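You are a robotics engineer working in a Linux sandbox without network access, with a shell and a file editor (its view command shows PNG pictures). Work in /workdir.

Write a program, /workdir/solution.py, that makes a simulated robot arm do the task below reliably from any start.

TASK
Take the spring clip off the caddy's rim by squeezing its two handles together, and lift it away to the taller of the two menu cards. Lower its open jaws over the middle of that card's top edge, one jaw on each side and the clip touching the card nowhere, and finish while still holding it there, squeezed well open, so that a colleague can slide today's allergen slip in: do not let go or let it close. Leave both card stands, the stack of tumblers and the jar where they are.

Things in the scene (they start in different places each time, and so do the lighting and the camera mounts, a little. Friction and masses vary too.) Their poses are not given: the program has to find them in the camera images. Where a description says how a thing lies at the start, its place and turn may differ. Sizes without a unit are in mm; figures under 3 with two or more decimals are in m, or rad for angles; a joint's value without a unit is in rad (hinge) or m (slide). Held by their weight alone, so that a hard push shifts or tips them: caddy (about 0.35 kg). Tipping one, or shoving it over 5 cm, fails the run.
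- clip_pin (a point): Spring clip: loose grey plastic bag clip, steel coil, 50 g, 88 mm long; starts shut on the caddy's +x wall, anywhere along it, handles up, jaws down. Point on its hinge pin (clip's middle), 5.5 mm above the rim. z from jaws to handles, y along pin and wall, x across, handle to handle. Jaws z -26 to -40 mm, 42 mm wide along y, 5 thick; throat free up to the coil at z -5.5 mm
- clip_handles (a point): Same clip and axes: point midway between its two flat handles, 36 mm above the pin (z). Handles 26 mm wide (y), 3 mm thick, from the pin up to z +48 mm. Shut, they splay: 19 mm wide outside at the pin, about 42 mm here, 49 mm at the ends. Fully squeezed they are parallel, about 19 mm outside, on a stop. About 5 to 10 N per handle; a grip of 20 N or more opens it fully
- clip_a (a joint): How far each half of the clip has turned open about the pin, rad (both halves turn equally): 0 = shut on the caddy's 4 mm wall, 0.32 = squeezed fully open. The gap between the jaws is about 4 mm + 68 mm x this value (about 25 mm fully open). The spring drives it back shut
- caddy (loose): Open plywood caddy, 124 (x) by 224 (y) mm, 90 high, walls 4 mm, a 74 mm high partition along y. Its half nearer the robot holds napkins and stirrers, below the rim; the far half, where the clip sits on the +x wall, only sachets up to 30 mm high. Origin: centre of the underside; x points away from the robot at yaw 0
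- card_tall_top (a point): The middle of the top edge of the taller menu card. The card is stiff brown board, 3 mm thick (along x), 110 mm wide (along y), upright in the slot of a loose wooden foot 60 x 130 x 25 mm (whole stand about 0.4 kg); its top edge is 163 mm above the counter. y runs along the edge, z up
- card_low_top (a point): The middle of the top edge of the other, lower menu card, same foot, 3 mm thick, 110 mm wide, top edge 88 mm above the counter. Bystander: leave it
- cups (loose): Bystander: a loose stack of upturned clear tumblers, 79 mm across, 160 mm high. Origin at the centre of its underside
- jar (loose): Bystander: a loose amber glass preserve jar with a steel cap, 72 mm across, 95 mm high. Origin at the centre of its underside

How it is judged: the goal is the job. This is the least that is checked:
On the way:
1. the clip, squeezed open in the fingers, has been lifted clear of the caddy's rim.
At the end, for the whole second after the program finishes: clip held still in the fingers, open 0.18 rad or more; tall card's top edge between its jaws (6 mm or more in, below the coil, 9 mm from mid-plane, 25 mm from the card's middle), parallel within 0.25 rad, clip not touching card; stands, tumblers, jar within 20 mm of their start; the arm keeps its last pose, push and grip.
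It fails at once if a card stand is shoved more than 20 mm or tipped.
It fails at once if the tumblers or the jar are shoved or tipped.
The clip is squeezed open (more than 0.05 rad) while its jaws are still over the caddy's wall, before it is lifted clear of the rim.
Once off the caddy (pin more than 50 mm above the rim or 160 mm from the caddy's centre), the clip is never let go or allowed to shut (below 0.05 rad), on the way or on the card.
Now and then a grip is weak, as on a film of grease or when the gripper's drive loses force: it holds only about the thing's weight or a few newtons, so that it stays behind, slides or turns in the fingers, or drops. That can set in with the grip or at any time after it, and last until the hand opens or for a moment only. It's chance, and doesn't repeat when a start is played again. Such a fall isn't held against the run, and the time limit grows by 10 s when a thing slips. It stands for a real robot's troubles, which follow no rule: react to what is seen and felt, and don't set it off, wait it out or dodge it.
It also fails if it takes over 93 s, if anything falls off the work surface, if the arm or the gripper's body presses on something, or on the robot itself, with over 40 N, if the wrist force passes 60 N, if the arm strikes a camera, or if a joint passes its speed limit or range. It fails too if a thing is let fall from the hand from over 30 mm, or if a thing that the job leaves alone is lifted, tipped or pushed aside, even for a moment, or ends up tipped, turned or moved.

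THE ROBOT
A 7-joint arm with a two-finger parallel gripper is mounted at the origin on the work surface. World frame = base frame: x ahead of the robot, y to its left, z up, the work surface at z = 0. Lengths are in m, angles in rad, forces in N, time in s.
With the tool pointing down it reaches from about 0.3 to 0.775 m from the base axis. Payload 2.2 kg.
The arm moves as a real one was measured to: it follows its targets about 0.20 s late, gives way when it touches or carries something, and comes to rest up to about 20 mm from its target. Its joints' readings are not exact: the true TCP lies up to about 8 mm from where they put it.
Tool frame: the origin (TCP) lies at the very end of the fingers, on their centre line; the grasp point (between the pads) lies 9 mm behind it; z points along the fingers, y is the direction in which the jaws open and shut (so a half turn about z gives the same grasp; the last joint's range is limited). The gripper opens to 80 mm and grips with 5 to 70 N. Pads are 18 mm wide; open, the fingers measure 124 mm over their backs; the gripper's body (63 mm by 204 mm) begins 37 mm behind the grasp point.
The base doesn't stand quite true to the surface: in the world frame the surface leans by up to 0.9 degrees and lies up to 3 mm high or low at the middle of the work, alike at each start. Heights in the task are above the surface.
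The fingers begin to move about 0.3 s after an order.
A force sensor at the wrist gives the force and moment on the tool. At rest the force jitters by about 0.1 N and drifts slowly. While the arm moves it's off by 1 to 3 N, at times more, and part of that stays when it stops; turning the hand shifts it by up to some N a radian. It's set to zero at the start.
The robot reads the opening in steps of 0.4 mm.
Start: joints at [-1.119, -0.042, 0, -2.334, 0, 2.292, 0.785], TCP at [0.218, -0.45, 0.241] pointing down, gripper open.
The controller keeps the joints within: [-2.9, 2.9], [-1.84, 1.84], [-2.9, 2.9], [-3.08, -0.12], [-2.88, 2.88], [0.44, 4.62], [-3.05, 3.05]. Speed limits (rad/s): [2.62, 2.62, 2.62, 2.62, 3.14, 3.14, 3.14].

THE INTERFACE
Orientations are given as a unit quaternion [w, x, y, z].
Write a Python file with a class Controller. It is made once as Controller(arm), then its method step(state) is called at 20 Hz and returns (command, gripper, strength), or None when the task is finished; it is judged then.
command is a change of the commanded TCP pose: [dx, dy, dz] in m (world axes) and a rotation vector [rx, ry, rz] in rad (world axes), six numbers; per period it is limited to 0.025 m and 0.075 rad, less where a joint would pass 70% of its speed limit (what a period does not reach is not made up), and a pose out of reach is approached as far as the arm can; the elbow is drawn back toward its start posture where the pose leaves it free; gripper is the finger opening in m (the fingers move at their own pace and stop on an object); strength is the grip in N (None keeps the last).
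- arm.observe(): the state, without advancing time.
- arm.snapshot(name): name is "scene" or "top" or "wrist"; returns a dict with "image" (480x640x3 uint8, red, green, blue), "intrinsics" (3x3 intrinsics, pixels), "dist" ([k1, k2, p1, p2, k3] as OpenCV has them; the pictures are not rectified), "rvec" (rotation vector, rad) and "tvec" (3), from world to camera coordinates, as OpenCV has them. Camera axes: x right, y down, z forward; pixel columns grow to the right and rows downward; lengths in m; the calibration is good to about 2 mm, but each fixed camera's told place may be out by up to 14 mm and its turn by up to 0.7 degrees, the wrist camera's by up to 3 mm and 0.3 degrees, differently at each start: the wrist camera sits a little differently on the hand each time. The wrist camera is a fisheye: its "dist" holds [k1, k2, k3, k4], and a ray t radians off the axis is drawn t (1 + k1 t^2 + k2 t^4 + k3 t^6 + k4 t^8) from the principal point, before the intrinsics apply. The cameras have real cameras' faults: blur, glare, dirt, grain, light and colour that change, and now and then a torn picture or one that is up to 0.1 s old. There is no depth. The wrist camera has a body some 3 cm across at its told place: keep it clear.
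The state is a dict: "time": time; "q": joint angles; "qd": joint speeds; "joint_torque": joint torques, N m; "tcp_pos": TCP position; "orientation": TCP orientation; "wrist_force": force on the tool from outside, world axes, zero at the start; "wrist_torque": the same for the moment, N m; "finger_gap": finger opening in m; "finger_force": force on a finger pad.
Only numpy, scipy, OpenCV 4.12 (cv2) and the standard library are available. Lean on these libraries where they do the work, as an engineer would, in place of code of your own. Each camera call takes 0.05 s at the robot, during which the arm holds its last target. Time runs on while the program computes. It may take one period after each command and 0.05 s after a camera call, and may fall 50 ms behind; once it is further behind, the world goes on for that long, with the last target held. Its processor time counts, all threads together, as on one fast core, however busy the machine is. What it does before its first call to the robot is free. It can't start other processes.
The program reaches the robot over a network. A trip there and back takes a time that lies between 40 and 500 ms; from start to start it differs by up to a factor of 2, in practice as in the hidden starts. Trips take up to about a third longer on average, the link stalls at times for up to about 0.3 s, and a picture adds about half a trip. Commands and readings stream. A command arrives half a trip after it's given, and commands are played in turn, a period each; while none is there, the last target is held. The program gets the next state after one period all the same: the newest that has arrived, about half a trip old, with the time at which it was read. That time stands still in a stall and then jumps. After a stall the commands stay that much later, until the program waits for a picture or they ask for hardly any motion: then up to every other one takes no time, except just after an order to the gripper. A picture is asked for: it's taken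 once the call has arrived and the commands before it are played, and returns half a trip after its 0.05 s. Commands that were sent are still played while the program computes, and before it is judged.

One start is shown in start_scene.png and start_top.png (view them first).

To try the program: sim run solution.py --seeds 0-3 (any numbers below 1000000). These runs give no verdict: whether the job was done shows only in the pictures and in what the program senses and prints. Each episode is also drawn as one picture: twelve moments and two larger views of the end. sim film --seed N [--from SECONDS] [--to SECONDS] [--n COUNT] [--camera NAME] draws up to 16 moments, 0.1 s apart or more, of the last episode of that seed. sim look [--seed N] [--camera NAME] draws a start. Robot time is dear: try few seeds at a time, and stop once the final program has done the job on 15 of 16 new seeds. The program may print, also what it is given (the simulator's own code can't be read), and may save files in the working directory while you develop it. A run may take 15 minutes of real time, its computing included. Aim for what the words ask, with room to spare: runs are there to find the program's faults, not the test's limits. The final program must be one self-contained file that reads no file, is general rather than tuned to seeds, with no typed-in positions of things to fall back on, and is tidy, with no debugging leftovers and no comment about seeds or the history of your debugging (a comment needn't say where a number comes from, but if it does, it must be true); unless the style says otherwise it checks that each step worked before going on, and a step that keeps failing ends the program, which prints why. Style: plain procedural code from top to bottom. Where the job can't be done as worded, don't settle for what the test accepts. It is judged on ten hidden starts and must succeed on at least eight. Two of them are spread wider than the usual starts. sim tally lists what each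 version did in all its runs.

View /workdir/start_scene.png

View /workdir/start_top.png

```bash
cd /workdir; ls -la; sim --help; sim run --help; sim look --help; sim film --help; nproc; python3 -c "import cv2,scipy,numpy;print(cv2.__version__,scipy.__version__,numpy.__version__)"; pip list 2>/dev/null
```

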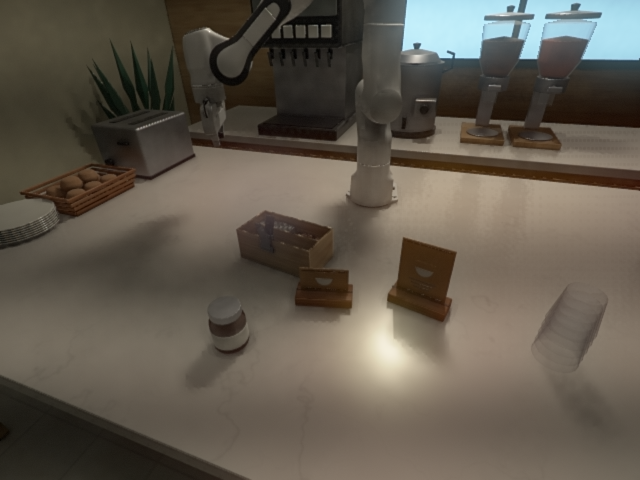

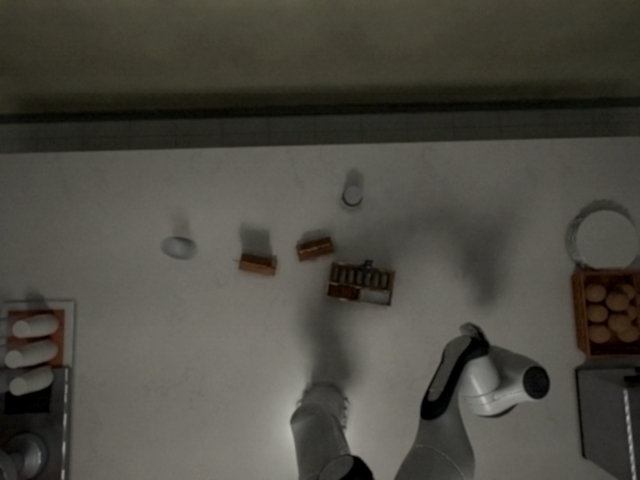

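```text
total 588
drwxr-xr-x  3 agent agent   4096 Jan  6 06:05 .
drwxr-xr-x 23 root  root    4096 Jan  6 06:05 ..
drwxr-xr-x  2 agent agent   4096 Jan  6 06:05 pics
-rw-r--r--  1 agent agent 294524 Jan  1  1970 start_scene.png
-rw-r--r--  1 agent agent 293872 Jan  1  1970 start_top.png
usage: sim [-h] {run,look,film,tally} ...

positional arguments:
  {run,look,film,tally}

options:
  -h, --help            show this help message and exit
usage: sim run [-h] [--seeds SEEDS] [--film] program

positional arguments:
  program

options:
  -h, --help     show this help message and exit
  --seeds SEEDS
  --film
usage: sim look [-h] [--seed SEED] [--camera CAMERA]

options:
  -h, --help       show this help message and exit
  --seed SEED
  --camera CAMERA
usage: sim film [-h] [--seed SEED] [--from START] [--to STOP] [--n N]
                [--camera CAMERA]

options:
  -h, --help       show this help message and exit
  --seed SEED
  --from START
  --to STOP
  --n N
  --camera CAMERA
4
4.12.0 1.16.1 2.3.5
```

```bash
cd /workdir; for s in 1 2 3 4 5 6; do sim look --seed $s --camera top; sim look --seed $s --camera scene; done; sim look --seed 1 --camera wrist; ls pics; sim tally
```

```text
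picture: /workdir/pics/look_1.png
picture: /workdir/pics/look_2.png
picture: /workdir/pics/look_3.png
picture: /workdir/pics/look_4.png
picture: /workdir/pics/look_5.png
picture: /workdir/pics/look_6.png
picture: /workdir/pics/look_7.png
picture: /workdir/pics/look_8.png
picture: /workdir/pics/look_9.png
picture: /workdir/pics/look_10.png
picture: /workdir/pics/look_11.png
picture: /workdir/pics/look_12.png
picture: /workdir/pics/look_13.png
look_1.png
look_10.png
look_11.png
look_12.png
look_13.png
look_2.png
look_3.png
look_4.png
look_5.png
look_6.png
look_7.png
look_8.png
look_9.png
no runs yet
```

```bash
cd /workdir; python3 -c "
import cv2,numpy as np
t=[cv2.imread(f'pics/look_{i}.png') for i in range(1,13,2)]
s=[cv2.imread(f'pics/look_{i}.png') for i in range(2,13,2)]
print(t[0].shape)
cv2.imwrite('t.png',np.vstack([np.hstack(t[:3]),np.hstack(t[3:])]))
cv2.imwrite('s.png',np.vstack([np.hstack(s[:3]),np.hstack(s[3:])]))"
```

View /workdir/t.png

View /workdir/s.png

View /workdir/pics/look_13.png

```text
(480, 640, 3)
```

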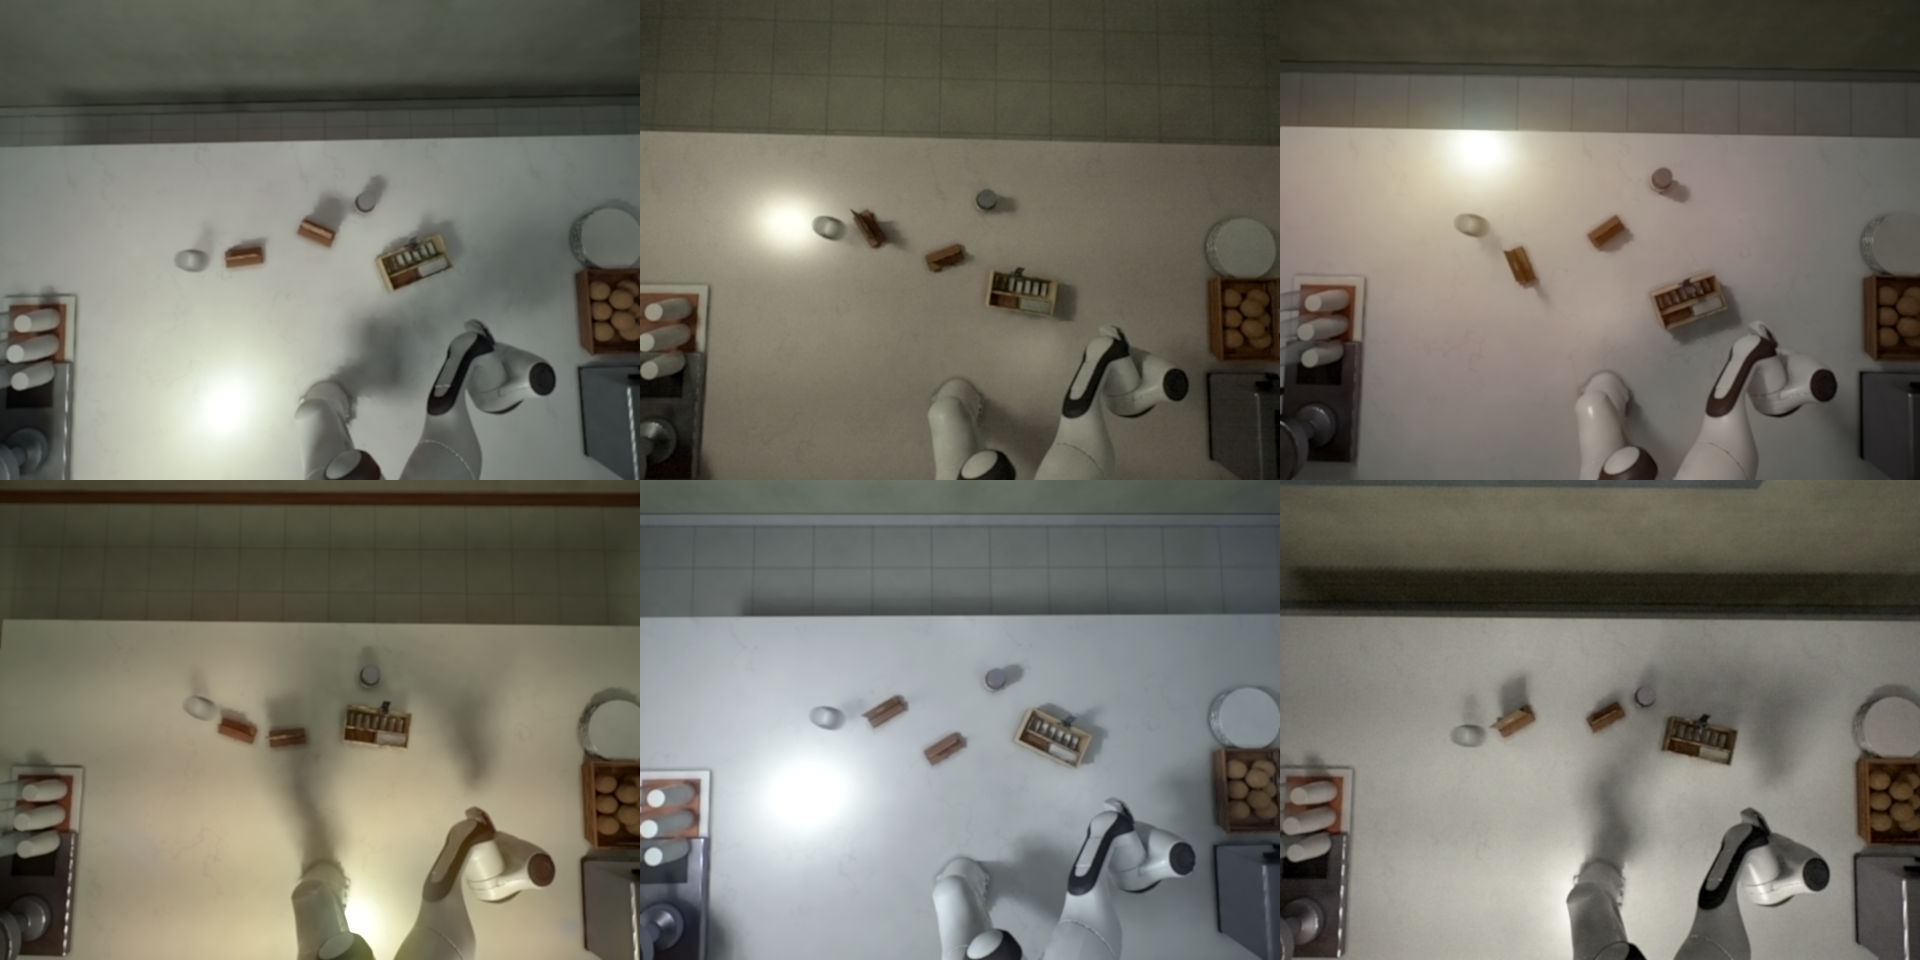

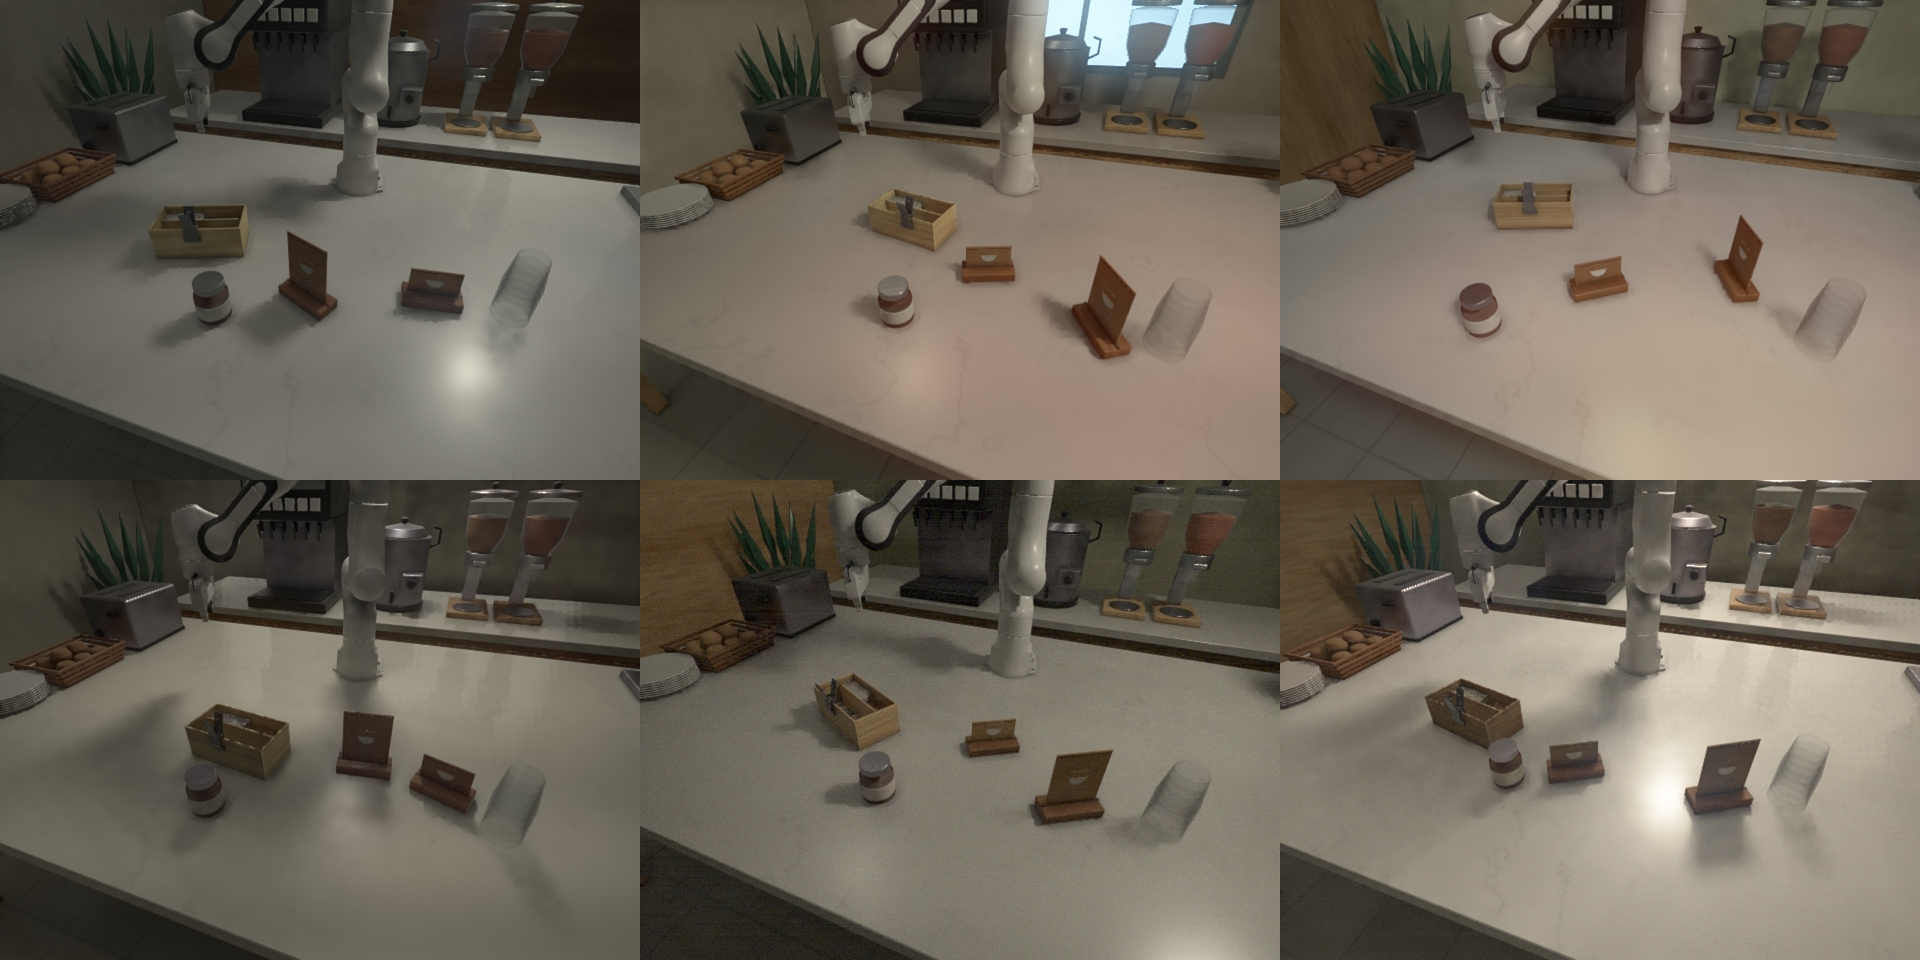

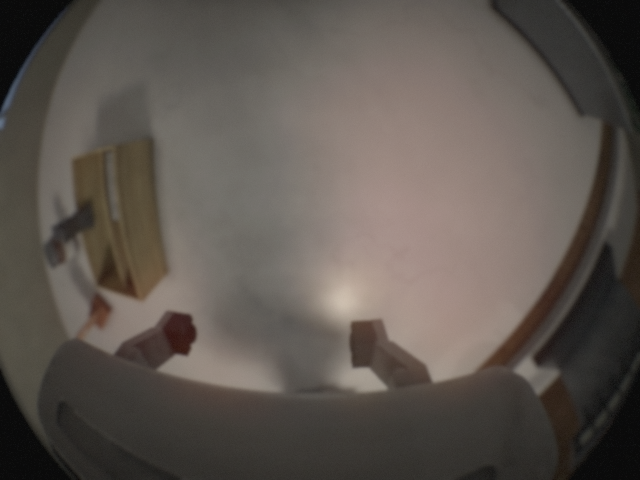

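```bash
mkdir -p /workdir/dev/data; cd /workdir; cat > dev/probe1.py <<'E'
import numpy as np, pickle, time
from scipy.spatial.transform import Rotation as R
def rot(s): 
    q=s['orientation']; return R.from_quat([q[1],q[2],q[3],q[0]])
class Controller:
    def __init__(s,arm):
        s.arm=arm; s.g=s.run(); s.log=[]; s.snaps=[]; s.first=True
    def step(s,st):
        s.st=st; s.log.append((st,getattr(s,'p',None)))
        try: return next(s.g)
        except StopIteration:
            pickle.dump((s.log,s.snaps),open(f'/workdir/dev/data/p1_{int(time.time()*10)%10**7}.pkl','wb')); return None
    def snap(s,n):
        d=s.arm.snapshot(n); s.snaps.append((n,d,s.arm.observe()))
    def move(s,p,Rg,T,hold=20,grip=0.08):
        p0=s.p.copy(); r0=s.r; dr=(Rg*r0.inv()).as_rotvec(); n=int(T*20)
        for i in range(1,n+1):
            u=i/n; u=u*u*(3-2*u)
            pn=p0+u*(np.array(p)-p0); rn=R.from_rotvec(u*dr)*r0
            c=np.r_[pn-s.p,(rn*s.r.inv()).as_rotvec()]; s.p=pn; s.r=rn
            yield c,grip,None
        for i in range(hold): yield np.zeros(6),grip,None
        print(round(s.st['time'],2),np.round((s.st['tcp_pos']-s.p)*1e3,1),np.round((rot(s.st)*s.r.inv()).as_rotvec(),3),np.round(s.st['q'],2),np.round(s.st['wrist_force'],1))
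    def run(s):
        s.p=np.array(s.st['tcp_pos']); s.r=rot(s.st)
        print(s.st); print(s.r.as_matrix())
        for n in('top','scene','wrist'):
            s.snap(n); d=s.snaps[-1][1]; Rm=R.from_rotvec(np.ravel(d['rvec'])).as_matrix(); C=-Rm.T@np.ravel(d['tvec'])
            print(n,d['intrinsics'],d['dist'],C,s.arm.observe()['time'],list(d))
        print('cam in tool',s.r.inv().apply(C-s.p),s.r.as_matrix().T@Rm.T)
        def D(y): return R.from_euler('z',y)*R.from_matrix([[1,0,0],[0,-1,0],[0,0,-1]])
        for p,y,T in(((.45,-.2,.28),-1.57,2),((.5,-.2,.24),-1.57,1),((.5,.0,.28),-1.57,1.5),((.5,.2,.28),-1.57,1.5),((.5,.2,.28),0,2),((.5,0,.28),0,1.5),((.45,-.2,.28),0,1.5)):
            yield from s.move(p,D(y),T)
            s.snap('wrist')
        s.snap('scene')
E
sim run dev/probe1.py --seeds 1
```

```text
seed 1: ran (26.84 s)
  peaks (forces smoothed over 0.04 s; joint_speed as a share of its limit): {'wrist_N': 0.79, 'joint_speed': 0.37}
  printed:
    {'time': 0.0, 'q': array([-1.11909706e+00, -3.94299217e-02,  1.02939571e-04, -2.33836631e+00,
            4.38284307e-06,  2.29209426e+00,  7.85393211e-01]), 'qd': array([-0.00133572, -0.00087559,  0.00157721,  0.00061795,  0.0009105 ,
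            0.00184035,  0.00084579]), 'joint_torque': array([ -0.05575254, -27.54432114,  -0.03764084,  21.44363005,
             0.49065821,   2.50660375,   0.05498079]), 'tcp_pos': array([ 0.21742175, -0.44803376,  0.23824337]), 'orientation': array([-0.00181544,  0.84751741, -0.53075657, -0.00289962]), 'wrist_force': array([0., 0., 0.]), 'wrist_torque': array([ 0.00301484, -0.00689782,  0.00204079]), 'finger_force': 0.0, 'finger_gap': 0.080442}
    [[ 4.36578110e-01 -8.99661396e-01 -2.98785259e-03]
     [-8.99640339e-01 -4.36588334e-01  6.15521528e-03]
     [-6.84207115e-03  7.60461517e-07 -9.99976593e-01]]
    top [[349.69333333   0.         320.84666667]
     [  0.         349.48       244.40666667]
     [  0.           0.           1.        ]] [0. 0. 0. 0. 0.] [0.43848552 0.02577868 1.27513916] 0.425 ['image', 'intrinsics', 'dist', 'rvec', 'tvec']
    scene [[349.21333333   0.         317.37333333]
     [  0.         349.21333333 245.18      ]
     [  0.           0.           1.        ]] [0. 0. 0. 0. 0.] [1.13519085 0.21580387 0.55706455] 1.0083 ['image', 'intrinsics', 'dist', 'rvec', 'tvec']
    wrist [[255.42857143   0.         319.5       ]
     [  0.         256.28571429 239.5       ]
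     [  0.           0.           1.        ]] [-0.0314 -0.0143  0.      0.    ] [ 0.23252449 -0.53374064  0.33002247] 1.7083 ['image', 'intrinsics', 'dist', 'rvec', 'tvec']
    cam in tool [ 0.08307094  0.02383134 -0.09234962] [[ 9.71617984e-05 -9.26388534e-01 -3.76569083e-01]
     [ 9.99999851e-01  2.92126284e-04 -4.60634353e-04]
     [ 5.36732109e-04 -3.76568982e-01  9.26388425e-01]]
    4.71 [-4.9 -1.2 -3.3] [-0.011 -0.003  0.012] [-0.7  -0.13  0.28 -2.34  0.03  2.21  1.89] [-1.7 -1.2 -0. ]
    7.35 [-7.3  1.8 -1.7] [0.012 0.013 0.008] [-0.54  0.06  0.16 -2.22 -0.    2.26  1.97] [-2.2 -1.1  0.1]
    10.6 [ 5.1 -5.  -5. ] [-0.015  0.005  0.015] [-0.21 -0.07  0.2  -2.27  0.    2.2   2.33] [-1.1 -0.6  0. ]
    13.85 [-3.7 -5.  -3.3] [ 0.001 -0.001  0.008] [ 0.15  0.    0.22 -2.18  0.    2.18  2.72] [-1.4 -0.3 -0.4]
    17.52 [-4.2 -3.8 -3.3] [ 0.001 -0.001 -0.017] [ 0.29  0.    0.09 -2.18  0.    2.18  1.18] [2.1 4.6 0.1]
    20.77 [ 3.1 -0.1 -4.5] [ 0.006  0.014 -0.017] [ 0.12 -0.08 -0.12 -2.27 -0.    2.18  0.8 ] [2.  4.4 0.1]
    23.96 [-2.9  2.  -4. ] [ 0.013  0.013 -0.015] [-0.2  -0.12 -0.22 -2.32 -0.02  2.18  0.4 ] [ 2.2  4.6 -0.3]
seed 1 drawn, picture: /workdir/pics/film_1_1.png
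1 run
```

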